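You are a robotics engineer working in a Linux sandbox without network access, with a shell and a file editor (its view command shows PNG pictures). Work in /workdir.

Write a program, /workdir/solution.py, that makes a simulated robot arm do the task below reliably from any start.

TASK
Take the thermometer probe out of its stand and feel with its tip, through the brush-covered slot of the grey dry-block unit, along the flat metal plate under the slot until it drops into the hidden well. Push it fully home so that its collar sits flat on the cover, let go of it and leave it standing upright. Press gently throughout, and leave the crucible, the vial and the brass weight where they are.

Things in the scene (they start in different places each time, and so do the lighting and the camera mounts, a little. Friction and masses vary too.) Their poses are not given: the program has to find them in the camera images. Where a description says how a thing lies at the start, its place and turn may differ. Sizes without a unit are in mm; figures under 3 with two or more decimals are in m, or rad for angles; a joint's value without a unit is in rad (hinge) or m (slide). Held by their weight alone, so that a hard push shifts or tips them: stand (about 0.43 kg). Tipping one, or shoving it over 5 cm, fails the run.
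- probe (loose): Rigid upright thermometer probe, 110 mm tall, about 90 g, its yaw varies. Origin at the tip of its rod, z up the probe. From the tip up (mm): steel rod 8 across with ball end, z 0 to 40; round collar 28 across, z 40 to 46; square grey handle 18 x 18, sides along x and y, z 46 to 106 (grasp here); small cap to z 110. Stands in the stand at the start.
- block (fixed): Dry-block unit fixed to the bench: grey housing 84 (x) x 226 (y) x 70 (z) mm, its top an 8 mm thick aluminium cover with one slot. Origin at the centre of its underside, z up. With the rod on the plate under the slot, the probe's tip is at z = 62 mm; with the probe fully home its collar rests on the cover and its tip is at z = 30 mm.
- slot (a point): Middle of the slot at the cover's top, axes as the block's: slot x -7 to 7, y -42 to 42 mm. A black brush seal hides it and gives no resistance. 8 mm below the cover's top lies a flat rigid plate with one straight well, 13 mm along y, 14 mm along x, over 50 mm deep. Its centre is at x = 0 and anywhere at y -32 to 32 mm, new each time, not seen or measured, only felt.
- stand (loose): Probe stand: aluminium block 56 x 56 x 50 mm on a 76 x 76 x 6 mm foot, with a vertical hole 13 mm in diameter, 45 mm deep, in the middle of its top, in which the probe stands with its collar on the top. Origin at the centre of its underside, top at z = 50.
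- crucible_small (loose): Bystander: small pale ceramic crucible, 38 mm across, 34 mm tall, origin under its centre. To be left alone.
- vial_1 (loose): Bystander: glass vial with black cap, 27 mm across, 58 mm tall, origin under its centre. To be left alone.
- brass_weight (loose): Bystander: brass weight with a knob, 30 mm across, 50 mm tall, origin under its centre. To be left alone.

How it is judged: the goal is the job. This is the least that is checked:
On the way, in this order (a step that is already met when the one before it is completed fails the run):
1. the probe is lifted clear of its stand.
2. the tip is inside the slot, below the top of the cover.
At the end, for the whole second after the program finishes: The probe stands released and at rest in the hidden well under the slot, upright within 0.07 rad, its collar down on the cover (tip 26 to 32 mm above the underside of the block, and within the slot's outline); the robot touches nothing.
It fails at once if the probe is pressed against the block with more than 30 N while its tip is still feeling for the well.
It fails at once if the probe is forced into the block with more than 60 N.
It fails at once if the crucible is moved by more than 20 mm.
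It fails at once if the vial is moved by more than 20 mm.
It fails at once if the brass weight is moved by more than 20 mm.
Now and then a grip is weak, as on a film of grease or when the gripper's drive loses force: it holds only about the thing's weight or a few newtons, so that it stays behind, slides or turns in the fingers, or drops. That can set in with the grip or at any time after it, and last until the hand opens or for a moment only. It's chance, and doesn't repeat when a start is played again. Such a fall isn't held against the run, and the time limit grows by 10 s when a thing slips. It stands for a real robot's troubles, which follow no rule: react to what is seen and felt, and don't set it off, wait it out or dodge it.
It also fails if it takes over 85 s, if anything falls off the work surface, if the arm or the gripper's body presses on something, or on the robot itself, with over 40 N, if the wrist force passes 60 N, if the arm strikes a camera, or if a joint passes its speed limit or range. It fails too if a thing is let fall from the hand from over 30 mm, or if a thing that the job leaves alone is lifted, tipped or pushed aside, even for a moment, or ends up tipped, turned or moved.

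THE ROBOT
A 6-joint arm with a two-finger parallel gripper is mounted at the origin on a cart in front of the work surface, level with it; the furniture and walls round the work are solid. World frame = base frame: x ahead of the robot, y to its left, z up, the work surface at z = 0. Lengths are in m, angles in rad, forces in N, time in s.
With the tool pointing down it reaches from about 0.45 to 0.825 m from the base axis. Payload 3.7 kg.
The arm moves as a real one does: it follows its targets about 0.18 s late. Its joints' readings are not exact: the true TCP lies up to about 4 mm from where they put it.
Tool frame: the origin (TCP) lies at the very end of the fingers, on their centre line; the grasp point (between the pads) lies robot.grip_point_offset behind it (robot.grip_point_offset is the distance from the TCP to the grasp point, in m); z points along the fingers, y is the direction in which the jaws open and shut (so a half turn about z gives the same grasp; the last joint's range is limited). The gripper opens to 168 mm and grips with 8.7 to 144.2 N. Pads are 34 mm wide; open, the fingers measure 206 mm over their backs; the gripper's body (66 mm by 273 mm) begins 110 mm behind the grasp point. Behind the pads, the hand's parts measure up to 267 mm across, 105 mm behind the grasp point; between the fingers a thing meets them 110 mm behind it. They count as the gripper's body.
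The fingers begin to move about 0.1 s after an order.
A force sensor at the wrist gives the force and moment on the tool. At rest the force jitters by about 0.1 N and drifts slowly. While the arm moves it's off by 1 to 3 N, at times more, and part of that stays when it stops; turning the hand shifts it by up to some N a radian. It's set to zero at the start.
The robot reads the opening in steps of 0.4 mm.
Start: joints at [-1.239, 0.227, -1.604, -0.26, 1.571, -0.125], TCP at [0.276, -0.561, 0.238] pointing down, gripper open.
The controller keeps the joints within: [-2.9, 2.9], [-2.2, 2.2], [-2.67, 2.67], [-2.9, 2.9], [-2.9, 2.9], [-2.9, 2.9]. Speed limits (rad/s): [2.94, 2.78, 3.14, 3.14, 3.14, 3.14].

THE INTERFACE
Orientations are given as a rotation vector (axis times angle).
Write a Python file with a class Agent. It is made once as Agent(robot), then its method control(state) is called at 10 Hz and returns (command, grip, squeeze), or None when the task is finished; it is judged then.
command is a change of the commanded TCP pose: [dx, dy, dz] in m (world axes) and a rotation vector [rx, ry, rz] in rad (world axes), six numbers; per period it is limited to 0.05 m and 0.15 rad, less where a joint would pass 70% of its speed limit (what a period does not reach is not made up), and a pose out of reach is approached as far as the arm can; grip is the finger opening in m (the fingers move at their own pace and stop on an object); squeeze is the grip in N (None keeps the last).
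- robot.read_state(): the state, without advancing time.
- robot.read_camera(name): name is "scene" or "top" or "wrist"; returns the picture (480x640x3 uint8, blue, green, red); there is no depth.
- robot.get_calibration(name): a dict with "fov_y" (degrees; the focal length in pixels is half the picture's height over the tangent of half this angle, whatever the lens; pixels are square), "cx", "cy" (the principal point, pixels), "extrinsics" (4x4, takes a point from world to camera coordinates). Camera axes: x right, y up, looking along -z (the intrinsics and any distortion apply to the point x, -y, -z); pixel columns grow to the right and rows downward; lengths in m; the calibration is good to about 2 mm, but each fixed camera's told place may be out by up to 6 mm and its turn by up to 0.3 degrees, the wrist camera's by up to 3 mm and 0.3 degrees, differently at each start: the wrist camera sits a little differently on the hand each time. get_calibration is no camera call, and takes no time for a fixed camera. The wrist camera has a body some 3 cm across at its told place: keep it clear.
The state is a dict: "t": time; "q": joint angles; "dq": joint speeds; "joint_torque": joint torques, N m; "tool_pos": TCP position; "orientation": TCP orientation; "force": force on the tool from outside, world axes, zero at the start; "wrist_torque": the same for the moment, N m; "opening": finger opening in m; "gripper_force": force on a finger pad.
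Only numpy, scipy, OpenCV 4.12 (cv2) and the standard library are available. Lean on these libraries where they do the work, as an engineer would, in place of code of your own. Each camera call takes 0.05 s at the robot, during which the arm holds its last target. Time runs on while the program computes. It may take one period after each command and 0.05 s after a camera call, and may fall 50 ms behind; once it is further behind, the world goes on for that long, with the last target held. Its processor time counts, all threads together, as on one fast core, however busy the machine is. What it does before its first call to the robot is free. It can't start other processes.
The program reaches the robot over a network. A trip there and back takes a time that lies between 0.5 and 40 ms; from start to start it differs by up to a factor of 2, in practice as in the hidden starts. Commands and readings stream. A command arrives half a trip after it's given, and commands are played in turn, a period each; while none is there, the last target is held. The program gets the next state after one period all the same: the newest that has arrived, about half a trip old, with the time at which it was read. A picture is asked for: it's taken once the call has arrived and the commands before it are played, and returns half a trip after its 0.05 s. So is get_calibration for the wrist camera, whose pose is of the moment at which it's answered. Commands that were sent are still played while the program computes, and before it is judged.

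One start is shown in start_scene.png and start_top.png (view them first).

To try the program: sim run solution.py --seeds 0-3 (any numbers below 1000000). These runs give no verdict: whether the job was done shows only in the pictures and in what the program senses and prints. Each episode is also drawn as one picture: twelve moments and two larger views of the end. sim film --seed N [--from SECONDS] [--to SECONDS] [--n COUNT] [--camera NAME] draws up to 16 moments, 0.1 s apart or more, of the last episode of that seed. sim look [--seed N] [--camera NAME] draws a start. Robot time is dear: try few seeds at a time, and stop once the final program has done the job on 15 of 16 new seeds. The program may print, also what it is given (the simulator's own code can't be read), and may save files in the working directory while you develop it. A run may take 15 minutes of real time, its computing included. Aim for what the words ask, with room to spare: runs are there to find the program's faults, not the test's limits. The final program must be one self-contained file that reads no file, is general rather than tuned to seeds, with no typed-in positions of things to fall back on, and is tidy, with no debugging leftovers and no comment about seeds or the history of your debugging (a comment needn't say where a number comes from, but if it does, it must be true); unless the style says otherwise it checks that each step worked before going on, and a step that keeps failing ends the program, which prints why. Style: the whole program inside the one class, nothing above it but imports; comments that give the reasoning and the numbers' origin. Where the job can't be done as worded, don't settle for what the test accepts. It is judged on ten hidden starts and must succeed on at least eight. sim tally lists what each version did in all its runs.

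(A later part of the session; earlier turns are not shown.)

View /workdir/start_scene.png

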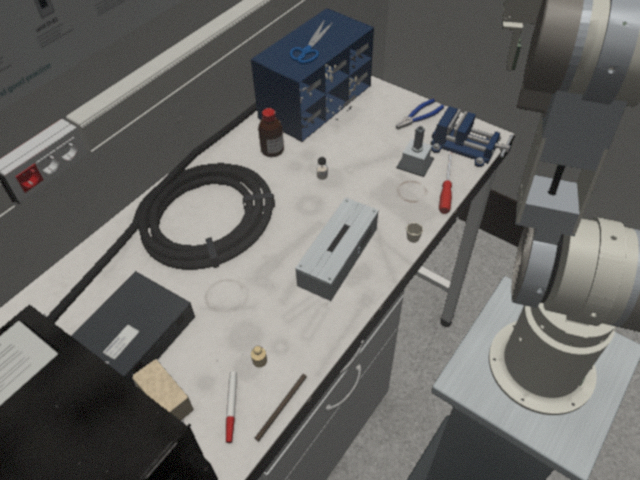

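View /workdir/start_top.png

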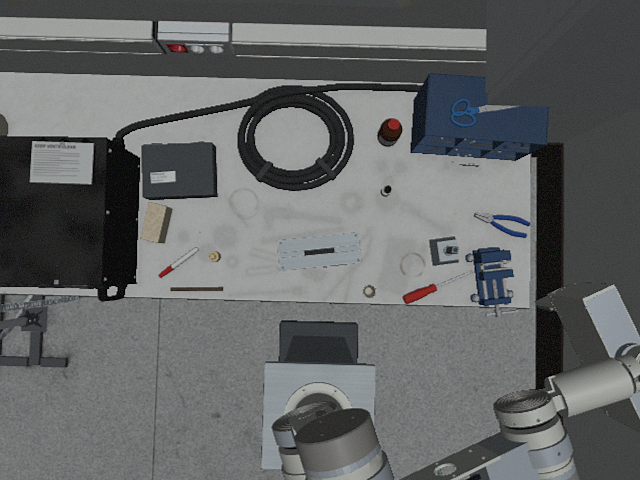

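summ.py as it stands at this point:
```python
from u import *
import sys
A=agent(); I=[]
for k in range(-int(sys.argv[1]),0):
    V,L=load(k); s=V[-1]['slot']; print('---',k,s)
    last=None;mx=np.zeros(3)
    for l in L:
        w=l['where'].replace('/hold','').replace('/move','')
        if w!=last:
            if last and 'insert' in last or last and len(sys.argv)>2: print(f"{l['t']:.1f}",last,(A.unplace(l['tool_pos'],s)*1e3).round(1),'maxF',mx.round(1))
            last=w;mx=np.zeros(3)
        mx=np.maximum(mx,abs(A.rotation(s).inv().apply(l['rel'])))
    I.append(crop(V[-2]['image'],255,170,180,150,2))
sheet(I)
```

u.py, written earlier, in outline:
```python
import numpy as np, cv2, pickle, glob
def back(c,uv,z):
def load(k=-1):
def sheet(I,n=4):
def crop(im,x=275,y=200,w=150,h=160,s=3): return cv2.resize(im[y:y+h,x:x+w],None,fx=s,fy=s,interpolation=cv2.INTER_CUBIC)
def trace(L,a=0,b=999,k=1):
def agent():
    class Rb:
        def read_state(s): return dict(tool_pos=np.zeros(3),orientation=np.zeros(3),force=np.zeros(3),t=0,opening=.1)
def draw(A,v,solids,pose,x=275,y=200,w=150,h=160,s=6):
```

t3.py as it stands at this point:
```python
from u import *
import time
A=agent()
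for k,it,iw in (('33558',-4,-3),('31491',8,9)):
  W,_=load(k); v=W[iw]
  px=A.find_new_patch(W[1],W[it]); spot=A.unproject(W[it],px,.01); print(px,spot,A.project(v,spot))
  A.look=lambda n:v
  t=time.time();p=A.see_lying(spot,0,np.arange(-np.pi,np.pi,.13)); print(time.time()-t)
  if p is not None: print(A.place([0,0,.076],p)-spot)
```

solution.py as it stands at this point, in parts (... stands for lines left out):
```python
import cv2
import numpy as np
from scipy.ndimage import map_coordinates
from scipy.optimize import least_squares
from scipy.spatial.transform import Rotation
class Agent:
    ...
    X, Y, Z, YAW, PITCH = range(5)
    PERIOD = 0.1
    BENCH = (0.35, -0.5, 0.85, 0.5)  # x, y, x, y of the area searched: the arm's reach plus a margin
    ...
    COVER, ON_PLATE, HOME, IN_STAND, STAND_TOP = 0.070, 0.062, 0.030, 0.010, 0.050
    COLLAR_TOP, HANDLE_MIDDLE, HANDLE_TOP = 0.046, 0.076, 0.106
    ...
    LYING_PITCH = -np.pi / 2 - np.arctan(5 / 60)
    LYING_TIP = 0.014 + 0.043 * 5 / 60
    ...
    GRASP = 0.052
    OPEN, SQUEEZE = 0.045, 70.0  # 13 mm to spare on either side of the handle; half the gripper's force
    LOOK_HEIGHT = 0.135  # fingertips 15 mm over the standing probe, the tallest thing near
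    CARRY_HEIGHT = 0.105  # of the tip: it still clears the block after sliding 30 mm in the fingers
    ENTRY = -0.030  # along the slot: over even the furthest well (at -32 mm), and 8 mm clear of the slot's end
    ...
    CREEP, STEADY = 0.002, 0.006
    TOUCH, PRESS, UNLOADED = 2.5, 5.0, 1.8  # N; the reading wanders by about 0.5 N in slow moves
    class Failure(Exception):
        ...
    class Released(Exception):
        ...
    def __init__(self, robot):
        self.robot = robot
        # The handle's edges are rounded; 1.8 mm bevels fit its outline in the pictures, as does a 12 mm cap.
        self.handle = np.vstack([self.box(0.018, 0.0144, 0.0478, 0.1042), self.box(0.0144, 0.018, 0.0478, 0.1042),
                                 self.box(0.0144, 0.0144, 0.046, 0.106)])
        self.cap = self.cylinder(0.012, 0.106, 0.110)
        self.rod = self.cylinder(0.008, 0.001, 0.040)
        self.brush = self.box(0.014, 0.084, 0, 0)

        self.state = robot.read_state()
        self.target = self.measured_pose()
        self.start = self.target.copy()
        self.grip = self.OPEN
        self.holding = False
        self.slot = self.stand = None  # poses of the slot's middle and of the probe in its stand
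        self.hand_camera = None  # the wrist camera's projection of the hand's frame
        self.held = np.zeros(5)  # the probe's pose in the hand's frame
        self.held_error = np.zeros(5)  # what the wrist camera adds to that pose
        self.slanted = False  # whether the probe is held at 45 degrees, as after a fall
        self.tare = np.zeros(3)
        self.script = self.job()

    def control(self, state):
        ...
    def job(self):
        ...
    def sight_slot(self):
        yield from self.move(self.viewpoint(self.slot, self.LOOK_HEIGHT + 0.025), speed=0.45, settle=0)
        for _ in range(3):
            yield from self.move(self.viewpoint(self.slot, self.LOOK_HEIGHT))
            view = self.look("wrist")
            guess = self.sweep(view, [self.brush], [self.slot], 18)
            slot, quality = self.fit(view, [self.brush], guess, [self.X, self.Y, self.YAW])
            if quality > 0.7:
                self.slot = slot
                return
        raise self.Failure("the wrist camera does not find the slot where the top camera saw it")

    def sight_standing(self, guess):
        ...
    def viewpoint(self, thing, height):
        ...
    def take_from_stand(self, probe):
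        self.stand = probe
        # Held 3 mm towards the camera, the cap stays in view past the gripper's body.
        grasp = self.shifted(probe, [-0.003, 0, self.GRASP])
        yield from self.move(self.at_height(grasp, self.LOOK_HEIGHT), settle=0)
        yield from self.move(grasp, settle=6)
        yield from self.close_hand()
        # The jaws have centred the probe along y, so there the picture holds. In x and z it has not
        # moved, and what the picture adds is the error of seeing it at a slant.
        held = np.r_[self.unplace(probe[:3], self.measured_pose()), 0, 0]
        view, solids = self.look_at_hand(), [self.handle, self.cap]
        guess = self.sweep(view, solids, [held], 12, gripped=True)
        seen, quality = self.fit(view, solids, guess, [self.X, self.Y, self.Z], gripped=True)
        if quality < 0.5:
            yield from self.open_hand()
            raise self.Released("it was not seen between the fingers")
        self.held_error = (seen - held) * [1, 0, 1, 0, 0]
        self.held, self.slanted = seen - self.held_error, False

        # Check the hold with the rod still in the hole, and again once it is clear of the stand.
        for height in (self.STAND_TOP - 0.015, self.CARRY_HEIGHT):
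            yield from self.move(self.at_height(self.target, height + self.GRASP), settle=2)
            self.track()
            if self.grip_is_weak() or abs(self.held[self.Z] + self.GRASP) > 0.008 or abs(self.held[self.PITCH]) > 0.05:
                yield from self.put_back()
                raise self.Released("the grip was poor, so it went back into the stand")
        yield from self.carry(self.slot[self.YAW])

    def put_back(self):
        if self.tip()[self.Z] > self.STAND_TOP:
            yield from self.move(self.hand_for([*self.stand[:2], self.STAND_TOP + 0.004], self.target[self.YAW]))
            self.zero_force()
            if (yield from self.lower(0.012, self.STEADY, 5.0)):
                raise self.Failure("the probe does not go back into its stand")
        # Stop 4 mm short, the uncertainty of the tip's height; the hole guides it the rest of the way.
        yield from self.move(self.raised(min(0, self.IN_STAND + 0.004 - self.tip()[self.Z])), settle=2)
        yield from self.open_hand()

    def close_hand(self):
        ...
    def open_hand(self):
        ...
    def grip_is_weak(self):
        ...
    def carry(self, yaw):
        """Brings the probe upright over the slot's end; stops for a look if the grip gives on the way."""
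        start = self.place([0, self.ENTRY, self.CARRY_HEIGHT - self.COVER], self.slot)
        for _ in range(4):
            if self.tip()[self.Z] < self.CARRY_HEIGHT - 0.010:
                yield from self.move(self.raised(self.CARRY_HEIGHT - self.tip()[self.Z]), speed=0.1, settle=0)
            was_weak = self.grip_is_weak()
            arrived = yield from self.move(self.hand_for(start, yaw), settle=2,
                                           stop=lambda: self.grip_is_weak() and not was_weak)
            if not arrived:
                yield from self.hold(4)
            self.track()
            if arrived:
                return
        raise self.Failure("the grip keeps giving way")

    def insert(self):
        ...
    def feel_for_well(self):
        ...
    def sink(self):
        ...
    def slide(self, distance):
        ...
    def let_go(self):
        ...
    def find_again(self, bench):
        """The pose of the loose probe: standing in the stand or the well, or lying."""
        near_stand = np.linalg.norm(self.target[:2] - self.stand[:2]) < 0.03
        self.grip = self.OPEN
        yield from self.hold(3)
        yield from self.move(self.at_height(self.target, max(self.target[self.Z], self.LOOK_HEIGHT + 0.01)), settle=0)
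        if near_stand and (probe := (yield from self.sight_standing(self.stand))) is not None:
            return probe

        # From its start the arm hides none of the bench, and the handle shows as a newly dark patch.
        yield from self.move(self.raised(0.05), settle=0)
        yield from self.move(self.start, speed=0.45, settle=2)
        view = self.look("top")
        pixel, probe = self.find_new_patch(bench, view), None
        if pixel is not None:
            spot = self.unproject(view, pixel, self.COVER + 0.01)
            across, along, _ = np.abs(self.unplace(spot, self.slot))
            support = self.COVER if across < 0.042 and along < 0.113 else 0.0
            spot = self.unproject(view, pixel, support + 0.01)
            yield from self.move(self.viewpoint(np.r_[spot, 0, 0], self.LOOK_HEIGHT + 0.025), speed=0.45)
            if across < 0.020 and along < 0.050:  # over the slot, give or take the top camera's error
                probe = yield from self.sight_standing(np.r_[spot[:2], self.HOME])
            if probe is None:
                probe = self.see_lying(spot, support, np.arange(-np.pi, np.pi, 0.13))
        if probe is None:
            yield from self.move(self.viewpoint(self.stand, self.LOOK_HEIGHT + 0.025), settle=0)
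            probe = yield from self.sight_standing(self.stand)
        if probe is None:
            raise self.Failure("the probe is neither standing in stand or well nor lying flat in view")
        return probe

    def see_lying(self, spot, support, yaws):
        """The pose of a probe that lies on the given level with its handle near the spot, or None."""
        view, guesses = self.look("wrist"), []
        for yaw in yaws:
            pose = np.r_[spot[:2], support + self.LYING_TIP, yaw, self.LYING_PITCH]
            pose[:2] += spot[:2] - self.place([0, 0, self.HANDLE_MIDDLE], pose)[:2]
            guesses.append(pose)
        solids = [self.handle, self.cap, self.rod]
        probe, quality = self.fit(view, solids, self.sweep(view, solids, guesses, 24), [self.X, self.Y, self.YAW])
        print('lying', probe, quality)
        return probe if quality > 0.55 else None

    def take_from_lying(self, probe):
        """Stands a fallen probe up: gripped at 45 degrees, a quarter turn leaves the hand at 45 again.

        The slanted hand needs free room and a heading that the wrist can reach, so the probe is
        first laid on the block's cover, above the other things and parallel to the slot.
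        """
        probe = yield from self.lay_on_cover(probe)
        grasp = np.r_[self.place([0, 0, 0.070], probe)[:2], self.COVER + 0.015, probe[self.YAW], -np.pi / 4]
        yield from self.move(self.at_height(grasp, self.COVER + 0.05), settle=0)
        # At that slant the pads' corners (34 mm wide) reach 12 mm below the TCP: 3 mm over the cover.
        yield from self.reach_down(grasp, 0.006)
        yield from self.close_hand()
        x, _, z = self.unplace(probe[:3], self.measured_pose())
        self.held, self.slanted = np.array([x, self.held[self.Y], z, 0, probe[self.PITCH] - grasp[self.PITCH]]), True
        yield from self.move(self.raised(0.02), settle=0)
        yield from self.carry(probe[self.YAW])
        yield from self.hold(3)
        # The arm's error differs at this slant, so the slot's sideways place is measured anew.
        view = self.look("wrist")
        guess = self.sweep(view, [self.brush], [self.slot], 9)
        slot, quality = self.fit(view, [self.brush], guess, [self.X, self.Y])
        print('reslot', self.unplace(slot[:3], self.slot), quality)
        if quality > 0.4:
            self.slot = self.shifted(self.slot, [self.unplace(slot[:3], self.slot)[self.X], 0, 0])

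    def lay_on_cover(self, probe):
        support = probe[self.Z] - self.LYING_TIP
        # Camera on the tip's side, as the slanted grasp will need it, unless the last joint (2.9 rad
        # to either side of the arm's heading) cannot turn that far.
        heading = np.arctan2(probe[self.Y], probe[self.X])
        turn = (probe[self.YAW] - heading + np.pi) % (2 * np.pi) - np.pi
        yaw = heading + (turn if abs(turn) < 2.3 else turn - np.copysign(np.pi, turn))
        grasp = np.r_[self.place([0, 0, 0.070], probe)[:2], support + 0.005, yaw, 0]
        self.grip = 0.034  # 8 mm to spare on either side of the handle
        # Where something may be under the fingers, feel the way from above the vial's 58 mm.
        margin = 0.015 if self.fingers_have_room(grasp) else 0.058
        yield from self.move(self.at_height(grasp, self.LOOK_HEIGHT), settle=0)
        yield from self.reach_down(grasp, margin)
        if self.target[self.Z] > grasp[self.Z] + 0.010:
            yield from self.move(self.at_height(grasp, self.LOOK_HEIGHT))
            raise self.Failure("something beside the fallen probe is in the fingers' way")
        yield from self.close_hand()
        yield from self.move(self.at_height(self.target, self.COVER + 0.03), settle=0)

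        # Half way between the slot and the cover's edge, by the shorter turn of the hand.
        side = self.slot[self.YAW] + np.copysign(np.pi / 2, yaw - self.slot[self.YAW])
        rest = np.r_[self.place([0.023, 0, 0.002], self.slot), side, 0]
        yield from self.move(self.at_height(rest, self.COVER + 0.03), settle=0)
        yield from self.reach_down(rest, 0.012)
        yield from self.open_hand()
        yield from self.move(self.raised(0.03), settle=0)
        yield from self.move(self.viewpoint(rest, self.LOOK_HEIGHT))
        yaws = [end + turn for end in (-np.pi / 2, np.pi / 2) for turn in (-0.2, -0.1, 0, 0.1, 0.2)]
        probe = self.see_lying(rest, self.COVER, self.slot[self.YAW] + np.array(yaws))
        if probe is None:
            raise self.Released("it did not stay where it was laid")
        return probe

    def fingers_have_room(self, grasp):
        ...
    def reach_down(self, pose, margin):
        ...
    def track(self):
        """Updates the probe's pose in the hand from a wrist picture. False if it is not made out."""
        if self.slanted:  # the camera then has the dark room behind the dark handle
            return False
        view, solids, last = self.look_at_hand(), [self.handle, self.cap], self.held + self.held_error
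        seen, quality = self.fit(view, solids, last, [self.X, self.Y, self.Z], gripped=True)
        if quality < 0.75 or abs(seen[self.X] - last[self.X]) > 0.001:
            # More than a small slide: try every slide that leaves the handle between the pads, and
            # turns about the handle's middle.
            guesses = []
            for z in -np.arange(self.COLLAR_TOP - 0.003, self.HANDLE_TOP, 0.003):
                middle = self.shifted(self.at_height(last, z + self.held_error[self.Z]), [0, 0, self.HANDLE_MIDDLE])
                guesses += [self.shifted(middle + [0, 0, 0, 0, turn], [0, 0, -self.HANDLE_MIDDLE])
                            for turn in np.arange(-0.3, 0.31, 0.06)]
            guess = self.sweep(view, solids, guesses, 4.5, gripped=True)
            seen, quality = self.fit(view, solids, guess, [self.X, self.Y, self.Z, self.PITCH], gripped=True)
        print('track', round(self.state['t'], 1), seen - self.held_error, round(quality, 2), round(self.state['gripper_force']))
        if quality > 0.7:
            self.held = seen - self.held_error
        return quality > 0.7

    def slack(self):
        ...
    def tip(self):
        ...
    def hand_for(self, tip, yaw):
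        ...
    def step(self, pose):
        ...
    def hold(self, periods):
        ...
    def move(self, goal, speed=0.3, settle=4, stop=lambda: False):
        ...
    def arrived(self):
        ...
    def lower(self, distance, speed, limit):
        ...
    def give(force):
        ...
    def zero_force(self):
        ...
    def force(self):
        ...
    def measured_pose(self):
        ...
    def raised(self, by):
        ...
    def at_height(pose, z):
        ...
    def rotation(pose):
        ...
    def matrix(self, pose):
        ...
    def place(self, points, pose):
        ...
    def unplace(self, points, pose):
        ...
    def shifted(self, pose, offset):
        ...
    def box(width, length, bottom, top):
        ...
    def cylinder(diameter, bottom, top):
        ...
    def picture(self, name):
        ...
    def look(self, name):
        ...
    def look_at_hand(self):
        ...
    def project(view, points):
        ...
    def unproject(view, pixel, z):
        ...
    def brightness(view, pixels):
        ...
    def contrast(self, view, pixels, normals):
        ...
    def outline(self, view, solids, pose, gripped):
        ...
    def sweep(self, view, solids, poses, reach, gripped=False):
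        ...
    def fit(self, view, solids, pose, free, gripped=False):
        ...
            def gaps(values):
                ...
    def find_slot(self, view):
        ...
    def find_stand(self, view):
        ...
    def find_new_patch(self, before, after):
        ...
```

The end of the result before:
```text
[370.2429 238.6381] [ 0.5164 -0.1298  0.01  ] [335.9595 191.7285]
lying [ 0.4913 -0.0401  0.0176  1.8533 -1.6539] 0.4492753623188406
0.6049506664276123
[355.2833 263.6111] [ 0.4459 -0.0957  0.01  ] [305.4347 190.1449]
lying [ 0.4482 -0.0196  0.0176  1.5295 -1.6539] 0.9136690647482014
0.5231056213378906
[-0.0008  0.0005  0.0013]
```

```bash
cd /workdir; cat > e.py <<'E'
s=open('solution.py').read()
def rep(a,b):
    global s
    assert s.count(a)==1,(s.count(a),a); s=s.replace(a,b)
a=s.index('    def see_lying('); b=s.index('    def take_from_lying(')
s=s[:a]+'''    def see_lying(self, spot, support):
        """The pose of a probe that lies on the given level with its handle near the spot, or None."""
        def lying(middle, yaw):
            pose = np.r_[middle[:2], support + self.LYING_TIP, yaw, self.LYING_PITCH]
            pose[:2] += middle[:2] - self.place([0, 0, self.HANDLE_MIDDLE], pose)[:2]
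            return pose

        # The handle gives the line it lies along; rod and cap tell which way round.
        view, free, whole = self.look("wrist"), [self.X, self.Y, self.YAW], [self.handle, self.cap, self.rod]
        guess = self.sweep(view, [self.handle], [lying(spot, yaw) for yaw in np.arange(0, np.pi, 0.1)], 27)
        handle, _ = self.fit(view, [self.handle], guess, free)
        middle = self.place([0, 0, self.HANDLE_MIDDLE], handle)
        ways = [self.sweep(view, whole, [lying(middle, handle[self.YAW] - turn)], 6) for turn in (0, np.pi)]
        probe, quality = max((self.fit(view, whole, way, free) for way in ways), key=lambda fit: fit[1])
        print('lying', probe, [self.fit(view, whole, way, free)[1] for way in ways])
        return probe if quality > 0.55 else None

'''+s[b:]
rep("self.see_lying(spot, support, np.arange(-np.pi, np.pi, 0.13))","self.see_lying(spot, support)")
rep('''        yaws = [end + turn for end in (-np.pi / 2, np.pi / 2) for turn in (-0.2, -0.1, 0, 0.1, 0.2)]
        probe = self.see_lying(rest, self.COVER, self.slot[self.YAW] + np.array(yaws))
''','''        probe = self.see_lying(rest, self.COVER)
''')
rep('''        if quality > 0.7:
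            self.held = seen - self.held_error
        return quality > 0.7
''','''        if quality > self.good_fit:
            self.held = seen - self.held_error
        return quality > self.good_fit
''')
rep("if quality < 0.75 or abs(seen","if quality < self.good_fit or abs(seen")
rep('''        self.held, self.slanted = seen - self.held_error, False
''','''        self.held, self.slanted = seen - self.held_error, False
        self.good_fit = 0.82 * quality  # true fits keep about their first quality, false ones under 0.8 of it
''')
rep('''        self.slanted = False  #''','''        self.good_fit = 1.0  # the quality that a fit of the held probe has to pass
        self.slanted = False  #''')
rep('''            self.track()
            if self.grip_is_weak() or abs(self.held[self.Z] + self.GRASP) > 0.008 or abs(self.held[self.PITCH]) > 0.05:
''','''            yield from self.check_hold()
            if self.grip_is_weak() or abs(self.held[self.Z] + self.GRASP) > 0.008 or abs(self.held[self.PITCH]) > 0.05:
''')
rep('''                yield from self.hold(4)
            self.track()
''','''                yield from self.hold(4)
            yield from self.check_hold()
''')
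rep('''    def put_back(self):''','''    def check_hold(self):
        """Follows the probe in the hand; one that hangs there in an unknown way is set down by feel."""
        for _ in range(3):
            if self.slanted or self.track():
                return
            yield from self.hold(2)
        self.zero_force()
        yield from self.lower(self.target[self.Z] - self.COLLAR_TOP, self.STEADY, self.TOUCH)
        yield from self.open_hand()
        raise self.Released("it hung askew in the fingers and was set down")

    def put_back(self):''')
open('solution.py','w').write(s)
E
python3 e.py; sed -i 's/,0,np.arange(-np.pi,np.pi,.13))/,0)/' t3.py; cat >> t3.py <<'E'
v=W[10]; A.look=lambda n:v
print(A.see_lying(A.place([.023,0,.002],v['slot']),.07))
print('no probe there:')
W,_=load('33558')
for spot in ([.52,-.24,0],[.52,.04,.07],[.45,-.28,0]):
  v=W[-3]; A.see_lying(np.array(spot),spot[2])
E
python3 t3.py; ./mk.sh x.py; sim run dev.py --seeds 1,3
```

```text
[370.2429 238.6381] [ 0.5164 -0.1298  0.01  ] [335.9595 191.7285]
lying [ 0.5338 -0.1807  0.0176 -1.2659 -1.6539] [np.float64(0.45652173913043476), np.float64(0.8920863309352518)]
0.2732093334197998
[-0.0053  0.0214  0.0013]
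[355.2833 263.6111] [ 0.4459 -0.0957  0.01  ] [305.4347 190.1449]
lying [ 0.4482 -0.0195  0.0176  1.5295 -1.6539] [np.float64(0.9136690647482014), np.float64(0.5539568345323741)]
0.26485276222229004
[-0.0008  0.0005  0.0013]
lying [ 0.527   0.1801  0.0876  1.4923 -1.6539] [np.float64(0.7979274611398963), np.float64(0.47513812154696133)]
[ 0.527   0.1801  0.0876  1.4923 -1.6539]
no probe there:
lying [ 0.5998 -0.197   0.0176  0.1623 -1.6539] [np.float64(0.2847222222222222), np.float64(0.2446043165467626)]
lying [ 0.5251  0.1055  0.0876  1.6156 -1.6539] [np.float64(0.33695652173913043), np.float64(0.33519553072625696)]
lying [ 0.4999 -0.1914  0.0176  1.1302 -1.6539] [np.float64(0.10294117647058823), np.float64(0.08029197080291971)]
seed 1: ran (69.44 s, 1.33 s of it while the program computed)
  peaks (forces smoothed over 0.04 s; joint_speed as a share of its limit): {'wrist_N': 10.01, 'joint_speed': 0.37}
  printed:
    stand 0.7489439845085144
    track 10.5 [ 0.0027  0.0012 -0.0527  0.      0.    ] 0.96 70
    track 11.5 [ 0.0027  0.0013 -0.0526  0.      0.    ] 0.96 70
      WEAK 12.8 0 take_from_stand/carry/move
      firm/open 13.1 66 take_from_stand/carry/hold
    track 13.2 [-0.0202  0.0032 -0.0958  0.      0.2402] 0.61 66
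    track 13.4 [-0.0198  0.0031 -0.0963  0.      0.2347] 0.67 66
    track 13.8 [-0.0206  0.003  -0.0978  0.      0.2361] 0.61 66
    At 15.3 s the probe has to be picked up again: it hung askew in the fingers and was set down.
    lying [ 0.5304  0.093   0.0876 -2.0623 -1.6539] [np.float64(0.48255813953488375), np.float64(0.8452380952380952)]
    lying [ 0.5836  0.1643  0.0876 -1.2462 -1.6539] [np.float64(0.4887640449438202), np.float64(0.7407407407407407)]
    reslot [ 0.0034 -0.0016  0.    ] 0.918918918918919
    Done at 68.0 s: the probe stands in the well.
    /workdir/d/r_17992234775.pk
seed 3: ran (62.14 s, 0.61 s of it while the program computed)
  peaks (forces smoothed over 0.04 s; joint_speed as a share of its limit): {'wrist_N': 11.72, 'joint_speed': 0.38}
  printed:
    stand 0.8596920967102051
    track 9.6 [ 0.0028 -0.0006 -0.0526  0.      0.    ] 0.92 70
    track 10.6 [ 0.0028 -0.0006 -0.0527  0.      0.    ] 0.92 70
      WEAK 11.1 0 take_from_stand/carry/move
    At 11.5 s the probe has to be picked up again: it slipped out of the fingers.
      firm/open 11.6 0 find_again/hold
    lying [ 0.551  -0.1983  0.0176 -1.7361 -1.6539] [np.float64(0.5683453237410072), np.float64(0.8695652173913043)]
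    lying [ 0.5531 -0.0294  0.0876 -1.5064 -1.6539] [np.float64(0.5), np.float64(0.783068783068783)]
    reslot [ 0.0003 -0.0018  0.    ] 0.8783783783783784
    Done at 60.7 s: the probe stands in the well.
    /workdir/d/r_17992234690.pk
seed 1 drawn, picture: /workdir/pics/film_16_1.png
seed 3 drawn, picture: /workdir/pics/film_16_3.png
2 run
```

View /workdir/pics/film_16_1.png

```bash
cd /workdir; python3 summ.py 2; python3 -c "
from u import *
for k in (-1,-2):
  V,L=load(k); q=np.array([l['q'] for l in L]); print(q.min(0),q.max(0))"; grep -n "print(" solution.py; sed -n 1,330p solution.py
```

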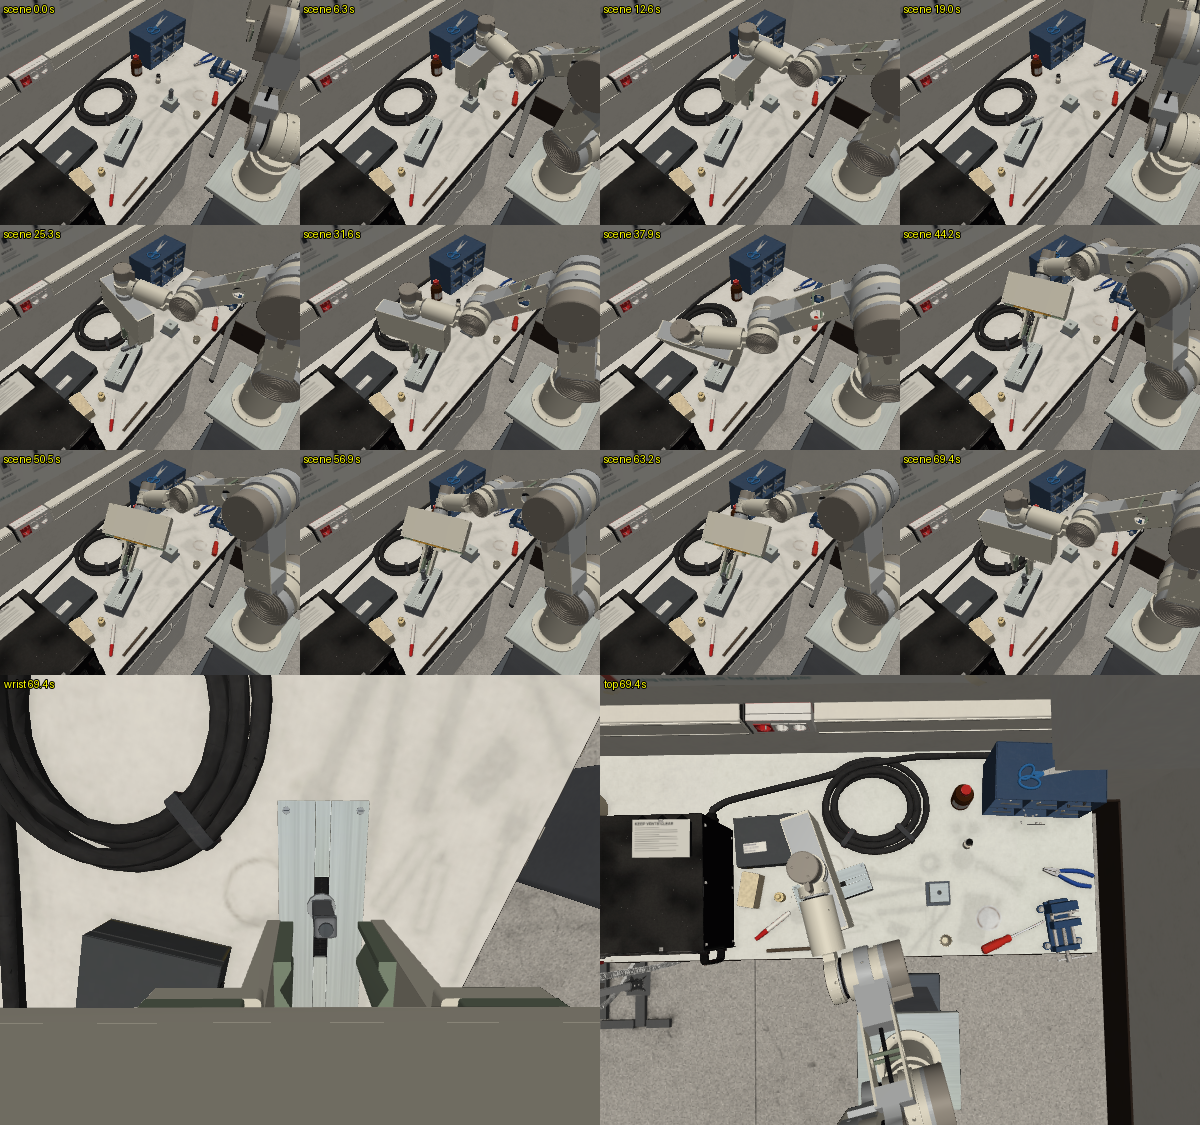

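```text
--- -2 [0.5251 0.0382 0.07   0.0651 0.    ]
39.5 insert [  0.7 -34.1 105. ] maxF [0.4 0.6 0.9]
57.8 insert/feel_for_well/sink/lower [  1.1 -34.1  31.7] maxF [1.1 0.9 7.3]
58.0 insert/feel_for_well/lower [  1.2 -34.1  31.7] maxF [1.4 0.8 7.8]
--- -1 [0.5406 0.2222 0.07   0.3235 0.    ]
44.7 insert [ -1.3 -34.1 104.9] maxF [0.3 2.4 4.5]
54.7 insert/feel_for_well/sink/lower [ -1.  -34.1  64.1] maxF [1.7 0.8 6.3]
56.9 insert/feel_for_well/slide [ -1.3 -20.6  64.3] maxF [ 1.7  1.9 11.2]
65.0 insert/feel_for_well/sink/lower [ -1.  -20.7  32.8] maxF [0.7 0.7 5.7]
65.3 insert/feel_for_well/lower [ -0.9 -20.6  32.8] maxF [1.2 0.2 7.9]
[-1.2391 -0.3728 -2.3036 -0.9076  0.8248 -0.3599] [ 0.6131  0.601  -1.5971  0.1162  2.31    2.1963]
[-1.2391 -0.256  -2.2595 -1.0236  0.817  -0.6987] [ 0.3234  0.5409 -1.6042  0.1964  2.2507  1.9297]
78:            print(f"Stopped at {state['t']:.1f} s: {why}.")
80:            print(f"Done at {state['t']:.1f} s: the probe stands in the well.")
104:                print(f"At {self.state['t']:.1f} s the probe has to be picked up again: {why}.")
343:        print('lying', probe, [self.fit(view, whole, way, free)[1] for way in ways])
367:        print('reslot', self.unplace(slot[:3], self.slot), quality)
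441:        print('track', round(self.state['t'], 1), seen - self.held_error, round(quality, 2), round(self.state['gripper_force']))
693:        print('stand', score)
import cv2
import numpy as np
from scipy.ndimage import map_coordinates
from scipy.optimize import least_squares
from scipy.spatial.transform import Rotation


class Agent:
    """Moves the thermometer probe from its stand into the hidden well of the dry block.

    The top camera finds things roughly, the wrist camera exactly, and the wrist force finds the well.
    The job is one generator that yields a command per control period.

    A pose is (x, y, z, yaw, pitch), in m and rad; nothing here needs roll. The hand's frame has its
    origin at the TCP, z from the fingertips to the wrist, x to the camera's side and y along the jaws'
    travel, so zero yaw and pitch is pointing down.
    """

    X, Y, Z, YAW, PITCH = range(5)
    PERIOD = 0.1
    BENCH = (0.35, -0.5, 0.85, 0.5)  # x, y, x, y of the area searched: the arm's reach plus a margin

    # From the task's drawings: heights of the cover and of the probe's tip, and places along the probe.
    COVER, ON_PLATE, HOME, IN_STAND, STAND_TOP = 0.070, 0.062, 0.030, 0.010, 0.050
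    COLLAR_TOP, HANDLE_MIDDLE, HANDLE_TOP = 0.046, 0.076, 0.106
    # A lying probe rests on its collar (radius 14) and its handle's end (9), 60 mm apart.
    LYING_PITCH = -np.pi / 2 - np.arctan(5 / 60)
    LYING_TIP = 0.014 + 0.043 * 5 / 60

    # Fingertips 6 mm above the collar: clear of it with 4 mm of arm error, and a short lever for the tip.
    GRASP = 0.052
    OPEN, SQUEEZE = 0.045, 70.0  # 13 mm to spare on either side of the handle; half the gripper's force
    LOOK_HEIGHT = 0.135  # fingertips 15 mm over the standing probe, the tallest thing near
    CARRY_HEIGHT = 0.105  # of the tip: it still clears the block after sliding 30 mm in the fingers
    ENTRY = -0.030  # along the slot: over even the furthest well (at -32 mm), and 8 mm clear of the slot's end

    # Measured: contacts are about 20 N/mm stiff and the arm stops about 0.2 s late, so a touch costs
    # some 4 N per mm/s. Even an unexpected one at STEADY stays under the 30 N limit.
    CREEP, STEADY = 0.002, 0.006
    TOUCH, PRESS, UNLOADED = 2.5, 5.0, 1.8  # N; the reading wanders by about 0.5 N in slow moves

    class Failure(Exception):
        """The job cannot go on."""

    class Released(Exception):
        """The probe is out of the hand but not home: it has to be found and picked up again."""

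    def __init__(self, robot):
        self.robot = robot
        # The handle's edges are rounded; 1.8 mm bevels fit its outline in the pictures, as does a 12 mm cap.
        self.handle = np.vstack([self.box(0.018, 0.0144, 0.0478, 0.1042), self.box(0.0144, 0.018, 0.0478, 0.1042),
                                 self.box(0.0144, 0.0144, 0.046, 0.106)])
        self.cap = self.cylinder(0.012, 0.106, 0.110)
        self.rod = self.cylinder(0.008, 0.001, 0.040)
        self.brush = self.box(0.014, 0.084, 0, 0)

        self.state = robot.read_state()
        self.target = self.measured_pose()
        self.start = self.target.copy()
        self.grip = self.OPEN
        self.holding = False
        self.slot = self.stand = None  # poses of the slot's middle and of the probe in its stand
        self.hand_camera = None  # the wrist camera's projection of the hand's frame
        self.held = np.zeros(5)  # the probe's pose in the hand's frame
        self.held_error = np.zeros(5)  # what the wrist camera adds to that pose
        self.good_fit = 1.0  # the quality that a fit of the held probe has to pass
        self.slanted = False  # whether the probe is held at 45 degrees, as after a fall
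        self.tare = np.zeros(3)
        self.script = self.job()

    def control(self, state):
        self.state = state
        try:
            if self.holding and state["opening"] < 0.010:  # narrower than handle and cap
                return self.script.throw(self.Released("it slipped out of the fingers"))
            return next(self.script)
        except self.Failure as why:
            print(f"Stopped at {state['t']:.1f} s: {why}.")
        except StopIteration:
            print(f"Done at {state['t']:.1f} s: the probe stands in the well.")
        return None

    # ---------------------------------------------------------------- the job

    def job(self):
        self.hand_camera = self.look("wrist")["P"] @ self.matrix(self.target)
        bench = self.look("top")
        self.slot, self.stand = self.find_slot(bench), self.find_stand(bench)
        yield from self.sight_slot()
        probe = yield from self.sight_standing(self.stand)
        if probe is None:
            raise self.Failure("the probe is not to be seen in its stand")

        for _ in range(5):
            try:
                if probe[self.PITCH] == 0:
                    yield from self.take_from_stand(probe)
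                else:
                    yield from self.take_from_lying(probe)
                yield from self.insert()
                yield from self.let_go()
                return
            except self.Released as why:
                print(f"At {self.state['t']:.1f} s the probe has to be picked up again: {why}.")
                self.holding = False
                probe = yield from self.find_again(bench)
                if probe[self.PITCH] == 0 and probe[self.Z] == self.HOME:
                    return
        raise self.Failure("the probe was lost five times")

    def sight_slot(self):
        yield from self.move(self.viewpoint(self.slot, self.LOOK_HEIGHT + 0.025), speed=0.45, settle=0)
        for _ in range(3):
            yield from self.move(self.viewpoint(self.slot, self.LOOK_HEIGHT))
            view = self.look("wrist")
            guess = self.sweep(view, [self.brush], [self.slot], 18)
            slot, quality = self.fit(view, [self.brush], guess, [self.X, self.Y, self.YAW])
            if quality > 0.7:
                self.slot = slot
                return
        raise self.Failure("the wrist camera does not find the slot where the top camera saw it")

    def sight_standing(self, guess):
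        """The pose of a probe that stands near the guess, or None."""
        probe = np.r_[guess[:3], 0, 0]
        # The first look gives the yaw; the second, with the hand at that yaw, the place to grasp.
        for turns, reach in ((np.arange(-0.78, 0.79, 0.13), 18), ([0], 6)):
            yield from self.move(self.viewpoint(probe, self.LOOK_HEIGHT))
            view = self.look("wrist")
            probe = self.sweep(view, [self.handle, self.cap], [probe + [0, 0, 0, turn, 0] for turn in turns], reach)
            probe, quality = self.fit(view, [self.handle], probe, [self.X, self.Y, self.YAW])
            if quality < 0.6:
                return None
        return probe

    def viewpoint(self, thing, height):
        """Hand pose from which a thing is seen 40 mm ahead of the fingers.

        Probe and slot are both measured from there, so the camera's mounting error is the same in
        both measurements and cancels when the one is brought to the other.
        """
        return self.shifted(np.r_[thing[:2], height, thing[self.YAW], 0], [-0.04, 0, 0])

    def take_from_stand(self, probe):
        self.stand = probe
        # Held 3 mm towards the camera, the cap stays in view past the gripper's body.
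        grasp = self.shifted(probe, [-0.003, 0, self.GRASP])
        yield from self.move(self.at_height(grasp, self.LOOK_HEIGHT), settle=0)
        yield from self.move(grasp, settle=6)
        yield from self.close_hand()
        # The jaws have centred the probe along y, so there the picture holds. In x and z it has not
        # moved, and what the picture adds is the error of seeing it at a slant.
        held = np.r_[self.unplace(probe[:3], self.measured_pose()), 0, 0]
        view, solids = self.look_at_hand(), [self.handle, self.cap]
        guess = self.sweep(view, solids, [held], 12, gripped=True)
        seen, quality = self.fit(view, solids, guess, [self.X, self.Y, self.Z], gripped=True)
        if quality < 0.5:
            yield from self.open_hand()
            raise self.Released("it was not seen between the fingers")
        self.held_error = (seen - held) * [1, 0, 1, 0, 0]
        self.held, self.slanted = seen - self.held_error, False
        self.good_fit = 0.82 * quality  # true fits keep about their first quality, false ones under 0.8 of it

        # Check the hold with the rod still in the hole, and again once it is clear of the stand.
        for height in (self.STAND_TOP - 0.015, self.CARRY_HEIGHT):
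            yield from self.move(self.at_height(self.target, height + self.GRASP), settle=2)
            yield from self.check_hold()
            if self.grip_is_weak() or abs(self.held[self.Z] + self.GRASP) > 0.008 or abs(self.held[self.PITCH]) > 0.05:
                yield from self.put_back()
                raise self.Released("the grip was poor, so it went back into the stand")
        yield from self.carry(self.slot[self.YAW])

    def check_hold(self):
        """Follows the probe in the hand; one that hangs there in an unknown way is set down by feel."""
        for _ in range(3):
            if self.slanted or self.track():
                return
            yield from self.hold(2)
        self.zero_force()
        yield from self.lower(self.target[self.Z] - self.COLLAR_TOP, self.STEADY, self.TOUCH)
        yield from self.open_hand()
        raise self.Released("it hung askew in the fingers and was set down")

    def put_back(self):
        if self.tip()[self.Z] > self.STAND_TOP:
            yield from self.move(self.hand_for([*self.stand[:2], self.STAND_TOP + 0.004], self.target[self.YAW]))
            self.zero_force()
            if (yield from self.lower(0.012, self.STEADY, 5.0)):
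                raise self.Failure("the probe does not go back into its stand")
        # Stop 4 mm short, the uncertainty of the tip's height; the hole guides it the rest of the way.
        yield from self.move(self.raised(min(0, self.IN_STAND + 0.004 - self.tip()[self.Z])), settle=2)
        yield from self.open_hand()

    def close_hand(self):
        self.grip = 0.0
        yield from self.hold(6)
        if not 0.015 < self.state["opening"] < 0.022:
            yield from self.open_hand()
            raise self.Released("the fingers did not close on the handle's flats")
        self.holding = True

    def open_hand(self):
        self.holding, self.grip = False, self.OPEN
        yield from self.hold(5)
        if self.state["opening"] < 0.030:
            raise self.Failure("the fingers do not open")

    def grip_is_weak(self):
        return self.state["gripper_force"] < 0.6 * self.SQUEEZE

    def carry(self, yaw):
        """Brings the probe upright over the slot's end; stops for a look if the grip gives on the way."""
        start = self.place([0, self.ENTRY, self.CARRY_HEIGHT - self.COVER], self.slot)
        for _ in range(4):
            if self.tip()[self.Z] < self.CARRY_HEIGHT - 0.010:
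                yield from self.move(self.raised(self.CARRY_HEIGHT - self.tip()[self.Z]), speed=0.1, settle=0)
            was_weak = self.grip_is_weak()
            arrived = yield from self.move(self.hand_for(start, yaw), settle=2,
                                           stop=lambda: self.grip_is_weak() and not was_weak)
            if not arrived:
                yield from self.hold(4)
            yield from self.check_hold()
            if arrived:
                return
        raise self.Failure("the grip keeps giving way")

    def insert(self):
        # The rod has 3 mm of play to either side in the slot, so tries 4 mm apart cannot all miss it.
        for attempt, across in enumerate((0, 0.004, -0.004)):
            height = self.tip()[self.Z]
            if attempt or height > self.ON_PLATE + 0.004:  # otherwise it has slid down into the slot already
                clear = max(height, self.COVER + 0.008)
                if clear > height:
                    yield from self.move(self.raised(clear - height), speed=0.03, settle=0)
                entry = self.place([across, self.ENTRY, clear - self.COVER], self.slot)
                yield from self.move(self.hand_for(entry, self.target[self.YAW]), speed=0.06)
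            self.zero_force()
            if (yield from self.feel_for_well()):
                return
        raise self.Failure("no well was felt along the slot")

    def feel_for_well(self):
        """Sinks until something bears the probe, slides on while it is the plate. True once home."""
        for _ in range(15):
            yield from self.sink()
            seen = self.track()
            _, along, height = self.unplace(self.tip(), self.slot) + [0, 0, self.COVER]
            # Unseen, the probe may have ridden up in the fingers. The plate is 32 mm above home.
            if height + (0 if seen else self.slack()) < self.HOME + 0.014:
                yield from self.lower(0.002, self.CREEP / 2, self.PRESS + 1)  # seats the collar
                return True
            on_cover = seen and height > self.ON_PLATE + 0.005
            if on_cover or along > 0.034:
                return False
            yield from self.slide(0.035 - along)
        return False

    def sink(self):
        """Lowers the probe until it is borne, creeping at the heights where that is to be expected."""
        for floor, speed in ((self.COVER + 0.003, self.STEADY), (self.ON_PLATE - 0.004, self.CREEP),
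                             (self.HOME + 0.004, self.STEADY), (self.HOME - 0.008 - self.slack(), self.CREEP)):
            if (yield from self.lower(self.tip()[self.Z] - floor, speed, self.TOUCH)):
                return
        raise self.Failure("nothing bears the probe where the block should be")

    def slide(self, distance):
        """Slides the tip along the slot under a light load until the load goes or the rod is stopped."""
        across, along, up = self.matrix(self.slot)[:3, :3].T
        for _ in range(int(distance / (self.STEADY * self.PERIOD)) + 1):
            force = self.force()
            if force @ along < -8:  # well above friction: the rod has dropped in by itself, or met the end
                yield from self.move(self.target - np.r_[0.003 * along, 0, 0], settle=2)
                return
            if force @ up < self.UNLOADED:
                # The well's middle is 6.5 mm past its rim; by now the target is about 3 mm past it.
                yield from self.move(self.target + np.r_[0.0033 * along, 0, 0], settle=2)
                return
            # 0.012 mm per N removes about a quarter of the load's error per period: stable despite the lag.
            way = (self.STEADY * self.PERIOD * along + self.give(force @ across) * across
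                   + 1.2e-5 * (force @ up - self.PRESS) * up)
            yield self.step(self.target + np.r_[way, 0, 0])

    def let_go(self):
        home = np.r_[self.tip()[:2], self.HOME, self.target[self.YAW], 0]
        yield from self.open_hand()
        above = self.at_height(home, self.HOME + 0.135)  # 25 mm over the cap
        if self.slanted:
            yield from self.move(self.at_height(self.target, above[self.Z]), settle=0)
        yield from self.move(above)
        view = self.look("wrist")
        guess = self.sweep(view, [self.handle, self.cap], [home], 12)
        _, quality = self.fit(view, [self.handle], guess, [self.X, self.Y, self.YAW])
        if quality < 0.5:
            raise self.Released("it was not seen standing in the well")

    # ---------------------------------------------------------------- after a slip

    def find_again(self, bench):
        """The pose of the loose probe: standing in the stand or the well, or lying."""
        near_stand = np.linalg.norm(self.target[:2] - self.stand[:2]) < 0.03
        self.grip = self.OPEN
        yield from self.hold(3)
        yield from self.move(self.at_height(self.target, max(self.target[self.Z], self.LOOK_HEIGHT + 0.01)), settle=0)
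        if near_stand and (probe := (yield from self.sight_standing(self.stand))) is not None:
            return probe

        # From its start the arm hides none of the bench, and the handle shows as a newly dark patch.
        yield from self.move(self.raised(0.05), settle=0)
        yield from self.move(self.start, speed=0.45, settle=2)
        view = self.look("top")
        pixel, probe = self.find_new_patch(bench, view), None
        if pixel is not None:
            spot = self.unproject(view, pixel, self.COVER + 0.01)
            across, along, _ = np.abs(self.unplace(spot, self.slot))
            support = self.COVER if across < 0.042 and along < 0.113 else 0.0
            spot = self.unproject(view, pixel, support + 0.01)
            yield from self.move(self.viewpoint(np.r_[spot, 0, 0], self.LOOK_HEIGHT + 0.025), speed=0.45)
            if across < 0.020 and along < 0.050:  # over the slot, give or take the top camera's error
                probe = yield from self.sight_standing(np.r_[spot[:2], self.HOME])
            if probe is None:
                probe = self.see_lying(spot, support)
        if probe is None:
            yield from self.move(self.viewpoint(self.stand, self.LOOK_HEIGHT + 0.025), settle=0)
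            probe = yield from self.sight_standing(self.stand)
        if probe is None:
            raise self.Failure("the probe is neither standing in stand or well nor lying flat in view")
        return probe

    def see_lying(self, spot, support):
        """The pose of a probe that lies on the given level with its handle near the spot, or None."""
```

```bash
cd /workdir; cat > e.py <<'E'
import re
s=open('solution.py').read()
s=re.sub(r"\n +print\('(lying|reslot|track|stand)'.*","",s)
def rep(a,b):
    global s
    assert s.count(a)==1,(s.count(a),a); s=s.replace(a,b)
rep("From the task's drawings","From the task's description")
rep("if probe[self.PITCH] == 0 and probe[self.Z] == self.HOME:","if np.isclose(probe[self.Z], self.HOME):  # it has dropped into the well by itself")
rep('''        self.state = state
        try:
''','''        was_weak, self.state = self.grip_is_weak(), state
        if self.holding and self.grip_is_weak() and not was_weak:
            print(f"At {state['t']:.1f} s the grip weakened to {state['gripper_force']:.0f} N.")
        try:
''')
rep('''        if quality > self.good_fit:
            self.held = seen - self.held_error
        return quality > self.good_fit
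''','''        if quality < self.good_fit:
            return False
        if (slip := np.linalg.norm((seen - last)[:3])) > 0.002:
            print(f"At {self.state['t']:.1f} s the probe has moved {slip * 1000:.0f} mm in the fingers.")
        self.held = seen - self.held_error
        return True
''')
rep('''    def grip_is_weak(self):
''','''    def grip_is_weak(self):
        """A sound grip reads within a few percent of the squeeze."""
''')
open('solution.py','w').write(s)
E
python3 e.py; sed -n 328,470p solution.py; sim run solution.py --seeds 100-107
```

```text
        if probe is None:
            raise self.Failure("the probe is neither standing in stand or well nor lying flat in view")
        return probe

    def see_lying(self, spot, support):
        """The pose of a probe that lies on the given level with its handle near the spot, or None."""
        def lying(middle, yaw):
            pose = np.r_[middle[:2], support + self.LYING_TIP, yaw, self.LYING_PITCH]
            pose[:2] += middle[:2] - self.place([0, 0, self.HANDLE_MIDDLE], pose)[:2]
            return pose

        # The handle gives the line it lies along; rod and cap tell which way round.
        view, free, whole = self.look("wrist"), [self.X, self.Y, self.YAW], [self.handle, self.cap, self.rod]
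        guess = self.sweep(view, [self.handle], [lying(spot, yaw) for yaw in np.arange(0, np.pi, 0.1)], 27)
        handle, _ = self.fit(view, [self.handle], guess, free)
        middle = self.place([0, 0, self.HANDLE_MIDDLE], handle)
        ways = [self.sweep(view, whole, [lying(middle, handle[self.YAW] - turn)], 6) for turn in (0, np.pi)]
        probe, quality = max((self.fit(view, whole, way, free) for way in ways), key=lambda fit: fit[1])
        return probe if quality > 0.55 else None

    def take_from_lying(self, probe):
        """Stands a fallen probe up: gripped at 45 degrees, a quarter turn leaves the hand at 45 again.

        The slanted hand needs free room and a heading that the wrist can reach, so the probe is
        first laid on the block's cover, above the other things and parallel to the slot.
        """
        probe = yield from self.lay_on_cover(probe)
        grasp = np.r_[self.place([0, 0, 0.070], probe)[:2], self.COVER + 0.015, probe[self.YAW], -np.pi / 4]
        yield from self.move(self.at_height(grasp, self.COVER + 0.05), settle=0)
        # At that slant the pads' corners (34 mm wide) reach 12 mm below the TCP: 3 mm over the cover.
        yield from self.reach_down(grasp, 0.006)
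        yield from self.close_hand()
        x, _, z = self.unplace(probe[:3], self.measured_pose())
        self.held, self.slanted = np.array([x, self.held[self.Y], z, 0, probe[self.PITCH] - grasp[self.PITCH]]), True
        yield from self.move(self.raised(0.02), settle=0)
        yield from self.carry(probe[self.YAW])
        yield from self.hold(3)
        # The arm's error differs at this slant, so the slot's sideways place is measured anew.
        view = self.look("wrist")
        guess = self.sweep(view, [self.brush], [self.slot], 9)
        slot, quality = self.fit(view, [self.brush], guess, [self.X, self.Y])
        if quality > 0.4:
            self.slot = self.shifted(self.slot, [self.unplace(slot[:3], self.slot)[self.X], 0, 0])

    def lay_on_cover(self, probe):
        support = probe[self.Z] - self.LYING_TIP
        # Camera on the tip's side, as the slanted grasp will need it, unless the last joint (2.9 rad
        # to either side of the arm's heading) cannot turn that far.
        heading = np.arctan2(probe[self.Y], probe[self.X])
        turn = (probe[self.YAW] - heading + np.pi) % (2 * np.pi) - np.pi
        yaw = heading + (turn if abs(turn) < 2.3 else turn - np.copysign(np.pi, turn))
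        grasp = np.r_[self.place([0, 0, 0.070], probe)[:2], support + 0.005, yaw, 0]
        self.grip = 0.034  # 8 mm to spare on either side of the handle
        # Where something may be under the fingers, feel the way from above the vial's 58 mm.
        margin = 0.015 if self.fingers_have_room(grasp) else 0.058
        yield from self.move(self.at_height(grasp, self.LOOK_HEIGHT), settle=0)
        yield from self.reach_down(grasp, margin)
        if self.target[self.Z] > grasp[self.Z] + 0.010:
            yield from self.move(self.at_height(grasp, self.LOOK_HEIGHT))
            raise self.Failure("something beside the fallen probe is in the fingers' way")
        yield from self.close_hand()
        yield from self.move(self.at_height(self.target, self.COVER + 0.03), settle=0)

        # Half way between the slot and the cover's edge, by the shorter turn of the hand.
        side = self.slot[self.YAW] + np.copysign(np.pi / 2, yaw - self.slot[self.YAW])
        rest = np.r_[self.place([0.023, 0, 0.002], self.slot), side, 0]
        yield from self.move(self.at_height(rest, self.COVER + 0.03), settle=0)
        yield from self.reach_down(rest, 0.012)
        yield from self.open_hand()
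        yield from self.move(self.raised(0.03), settle=0)
        yield from self.move(self.viewpoint(rest, self.LOOK_HEIGHT))
        probe = self.see_lying(rest, self.COVER)
        if probe is None:
            raise self.Released("it did not stay where it was laid")
        return probe

    def fingers_have_room(self, grasp):
        """Whether the wrist camera sees bare bench where the fingers (34 mm wide, 19 thick) will land."""
        if grasp[self.Z] > self.COVER:
            return True
        inner = self.grip / 2 + 0.002
        prints = self.place([[x, side * y, 0] for x in np.linspace(-0.019, 0.019, 9) for side in (-1, 1)
                             for y in np.linspace(inner, inner + 0.019, 5)], grasp)
        if np.any(np.all(np.abs(self.unplace(prints, self.slot)[:, :2]) < [0.042, 0.113], axis=1)):
            raise self.Failure("the probe lies too close to the block for the fingers")
        view = self.look("wrist")
        greys = self.brightness(view, self.project(view, prints))
        return greys.min() > 0.7 * greys.max()

    def reach_down(self, pose, margin):
        """Goes down to a pose, the last part by feel, stopping early at a touch."""
        yield from self.move(self.at_height(pose, pose[self.Z] + margin))
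        self.zero_force()
        if (yield from self.lower(margin, self.STEADY, self.TOUCH)):
            yield from self.move(self.raised(0.0015), settle=0)

    # ---------------------------------------------------------------- the probe in the hand

    def track(self):
        """Updates the probe's pose in the hand from a wrist picture. False if it is not made out."""
        if self.slanted:  # the camera then has the dark room behind the dark handle
            return False
        view, solids, last = self.look_at_hand(), [self.handle, self.cap], self.held + self.held_error
        seen, quality = self.fit(view, solids, last, [self.X, self.Y, self.Z], gripped=True)
        if quality < self.good_fit or abs(seen[self.X] - last[self.X]) > 0.001:
            # More than a small slide: try every slide that leaves the handle between the pads, and
            # turns about the handle's middle.
            guesses = []
            for z in -np.arange(self.COLLAR_TOP - 0.003, self.HANDLE_TOP, 0.003):
                middle = self.shifted(self.at_height(last, z + self.held_error[self.Z]), [0, 0, self.HANDLE_MIDDLE])
                guesses += [self.shifted(middle + [0, 0, 0, 0, turn], [0, 0, -self.HANDLE_MIDDLE])
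                            for turn in np.arange(-0.3, 0.31, 0.06)]
            guess = self.sweep(view, solids, guesses, 4.5, gripped=True)
            seen, quality = self.fit(view, solids, guess, [self.X, self.Y, self.Z, self.PITCH], gripped=True)
        if quality < self.good_fit:
            return False
        if (slip := np.linalg.norm((seen - last)[:3])) > 0.002:
            print(f"At {self.state['t']:.1f} s the probe has moved {slip * 1000:.0f} mm in the fingers.")
        self.held = seen - self.held_error
        return True

    def slack(self):
        """How far a weakly gripped probe can ride up before its collar meets the fingertips."""
        return 0 if self.slanted else max(0, -self.held[self.Z] - self.COLLAR_TOP)

    def tip(self):
        return self.place(self.held[:3], self.target)

    def hand_for(self, tip, yaw):
        """The hand's pose that holds the probe upright with its tip at the given point."""
        return self.shifted(np.r_[tip, yaw, -self.held[self.PITCH]], -self.held[:3])

    # ---------------------------------------------------------------- motion

    def step(self, pose):
        turn = self.rotation(pose) * self.rotation(self.target).inv()
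        command = np.r_[pose[:3] - self.target[:3], turn.as_rotvec()]
        self.target = np.array(pose)
        return command, self.grip, self.SQUEEZE

    def hold(self, periods):
        for _ in range(periods):
            yield self.step(self.target)
seed 100: ran (46.84 s, 0.13 s of it while the program computed)
  peaks (forces smoothed over 0.04 s; joint_speed as a share of its limit): {'wrist_N': 11.11, 'joint_speed': 0.39}
  printed:
    Done at 45.5 s: the probe stands in the well.
seed 101: ran (38.96 s, 0.14 s of it while the program computed)
  peaks (forces smoothed over 0.04 s; joint_speed as a share of its limit): {'wrist_N': 6.45, 'joint_speed': 0.33}
  printed:
    Done at 37.6 s: the probe stands in the well.
seed 102: ran (43.57 s, 0.14 s of it while the program computed)
  peaks (forces smoothed over 0.04 s; joint_speed as a share of its limit): {'wrist_N': 10.34, 'joint_speed': 0.39}
  printed:
    Done at 42.2 s: the probe stands in the well.
seed 103: ran (39.46 s, 0.14 s of it while the program computed)
  peaks (forces smoothed over 0.04 s; joint_speed as a share of its limit): {'wrist_N': 7.45, 'joint_speed': 0.31}
  printed:
    Done at 38.1 s: the probe stands in the well.
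seed 104: ran (40.46 s, 0.14 s of it while the program computed)
  peaks (forces smoothed over 0.04 s; joint_speed as a share of its limit): {'wrist_N': 10.34, 'joint_speed': 0.35}
  printed:
    Done at 39.1 s: the probe stands in the well.
seed 105: ran (41.2 s, 0.2 s of it while the program computed)
  peaks (forces smoothed over 0.04 s; joint_speed as a share of its limit): {'wrist_N': 10.37, 'joint_speed': 0.37}
  printed:
    Done at 39.8 s: the probe stands in the well.
seed 106: stopped at 85.00 s: out of time (85.0 s, 0.47 s of it while the program computed)
  peaks (forces smoothed over 0.04 s; joint_speed as a share of its limit): {'wrist_N': 18.94, 'joint_speed': 0.32}
  printed:
    At 28.5 s the probe has to be picked up again: it hung askew in the fingers and was set down.
    At 53.8 s the probe has to be picked up again: it hung askew in the fingers and was set down.
    At 79.0 s the probe has to be picked up again: it hung askew in the fingers and was set down.
seed 107: ran (43.9 s, 0.08 s of it while the program computed)
  peaks (forces smoothed over 0.04 s; joint_speed as a share of its limit): {'wrist_N': 12.18, 'joint_speed': 0.35}
  printed:
    At 11.3 s the probe has moved 6 mm in the fingers.
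    Done at 42.5 s: the probe stands in the well.
seed 100 drawn, picture: /workdir/pics/film_24_100.png
seed 101 drawn, picture: /workdir/pics/film_24_101.png
seed 102 drawn, picture: /workdir/pics/film_24_102.png
seed 103 drawn, picture: /workdir/pics/film_24_103.png
seed 104 drawn, picture: /workdir/pics/film_24_104.png
seed 105 drawn, picture: /workdir/pics/film_24_105.png
seed 106 drawn, picture: /workdir/pics/film_24_106.png
seed 107 drawn, picture: /workdir/pics/film_24_107.png
8 run
```

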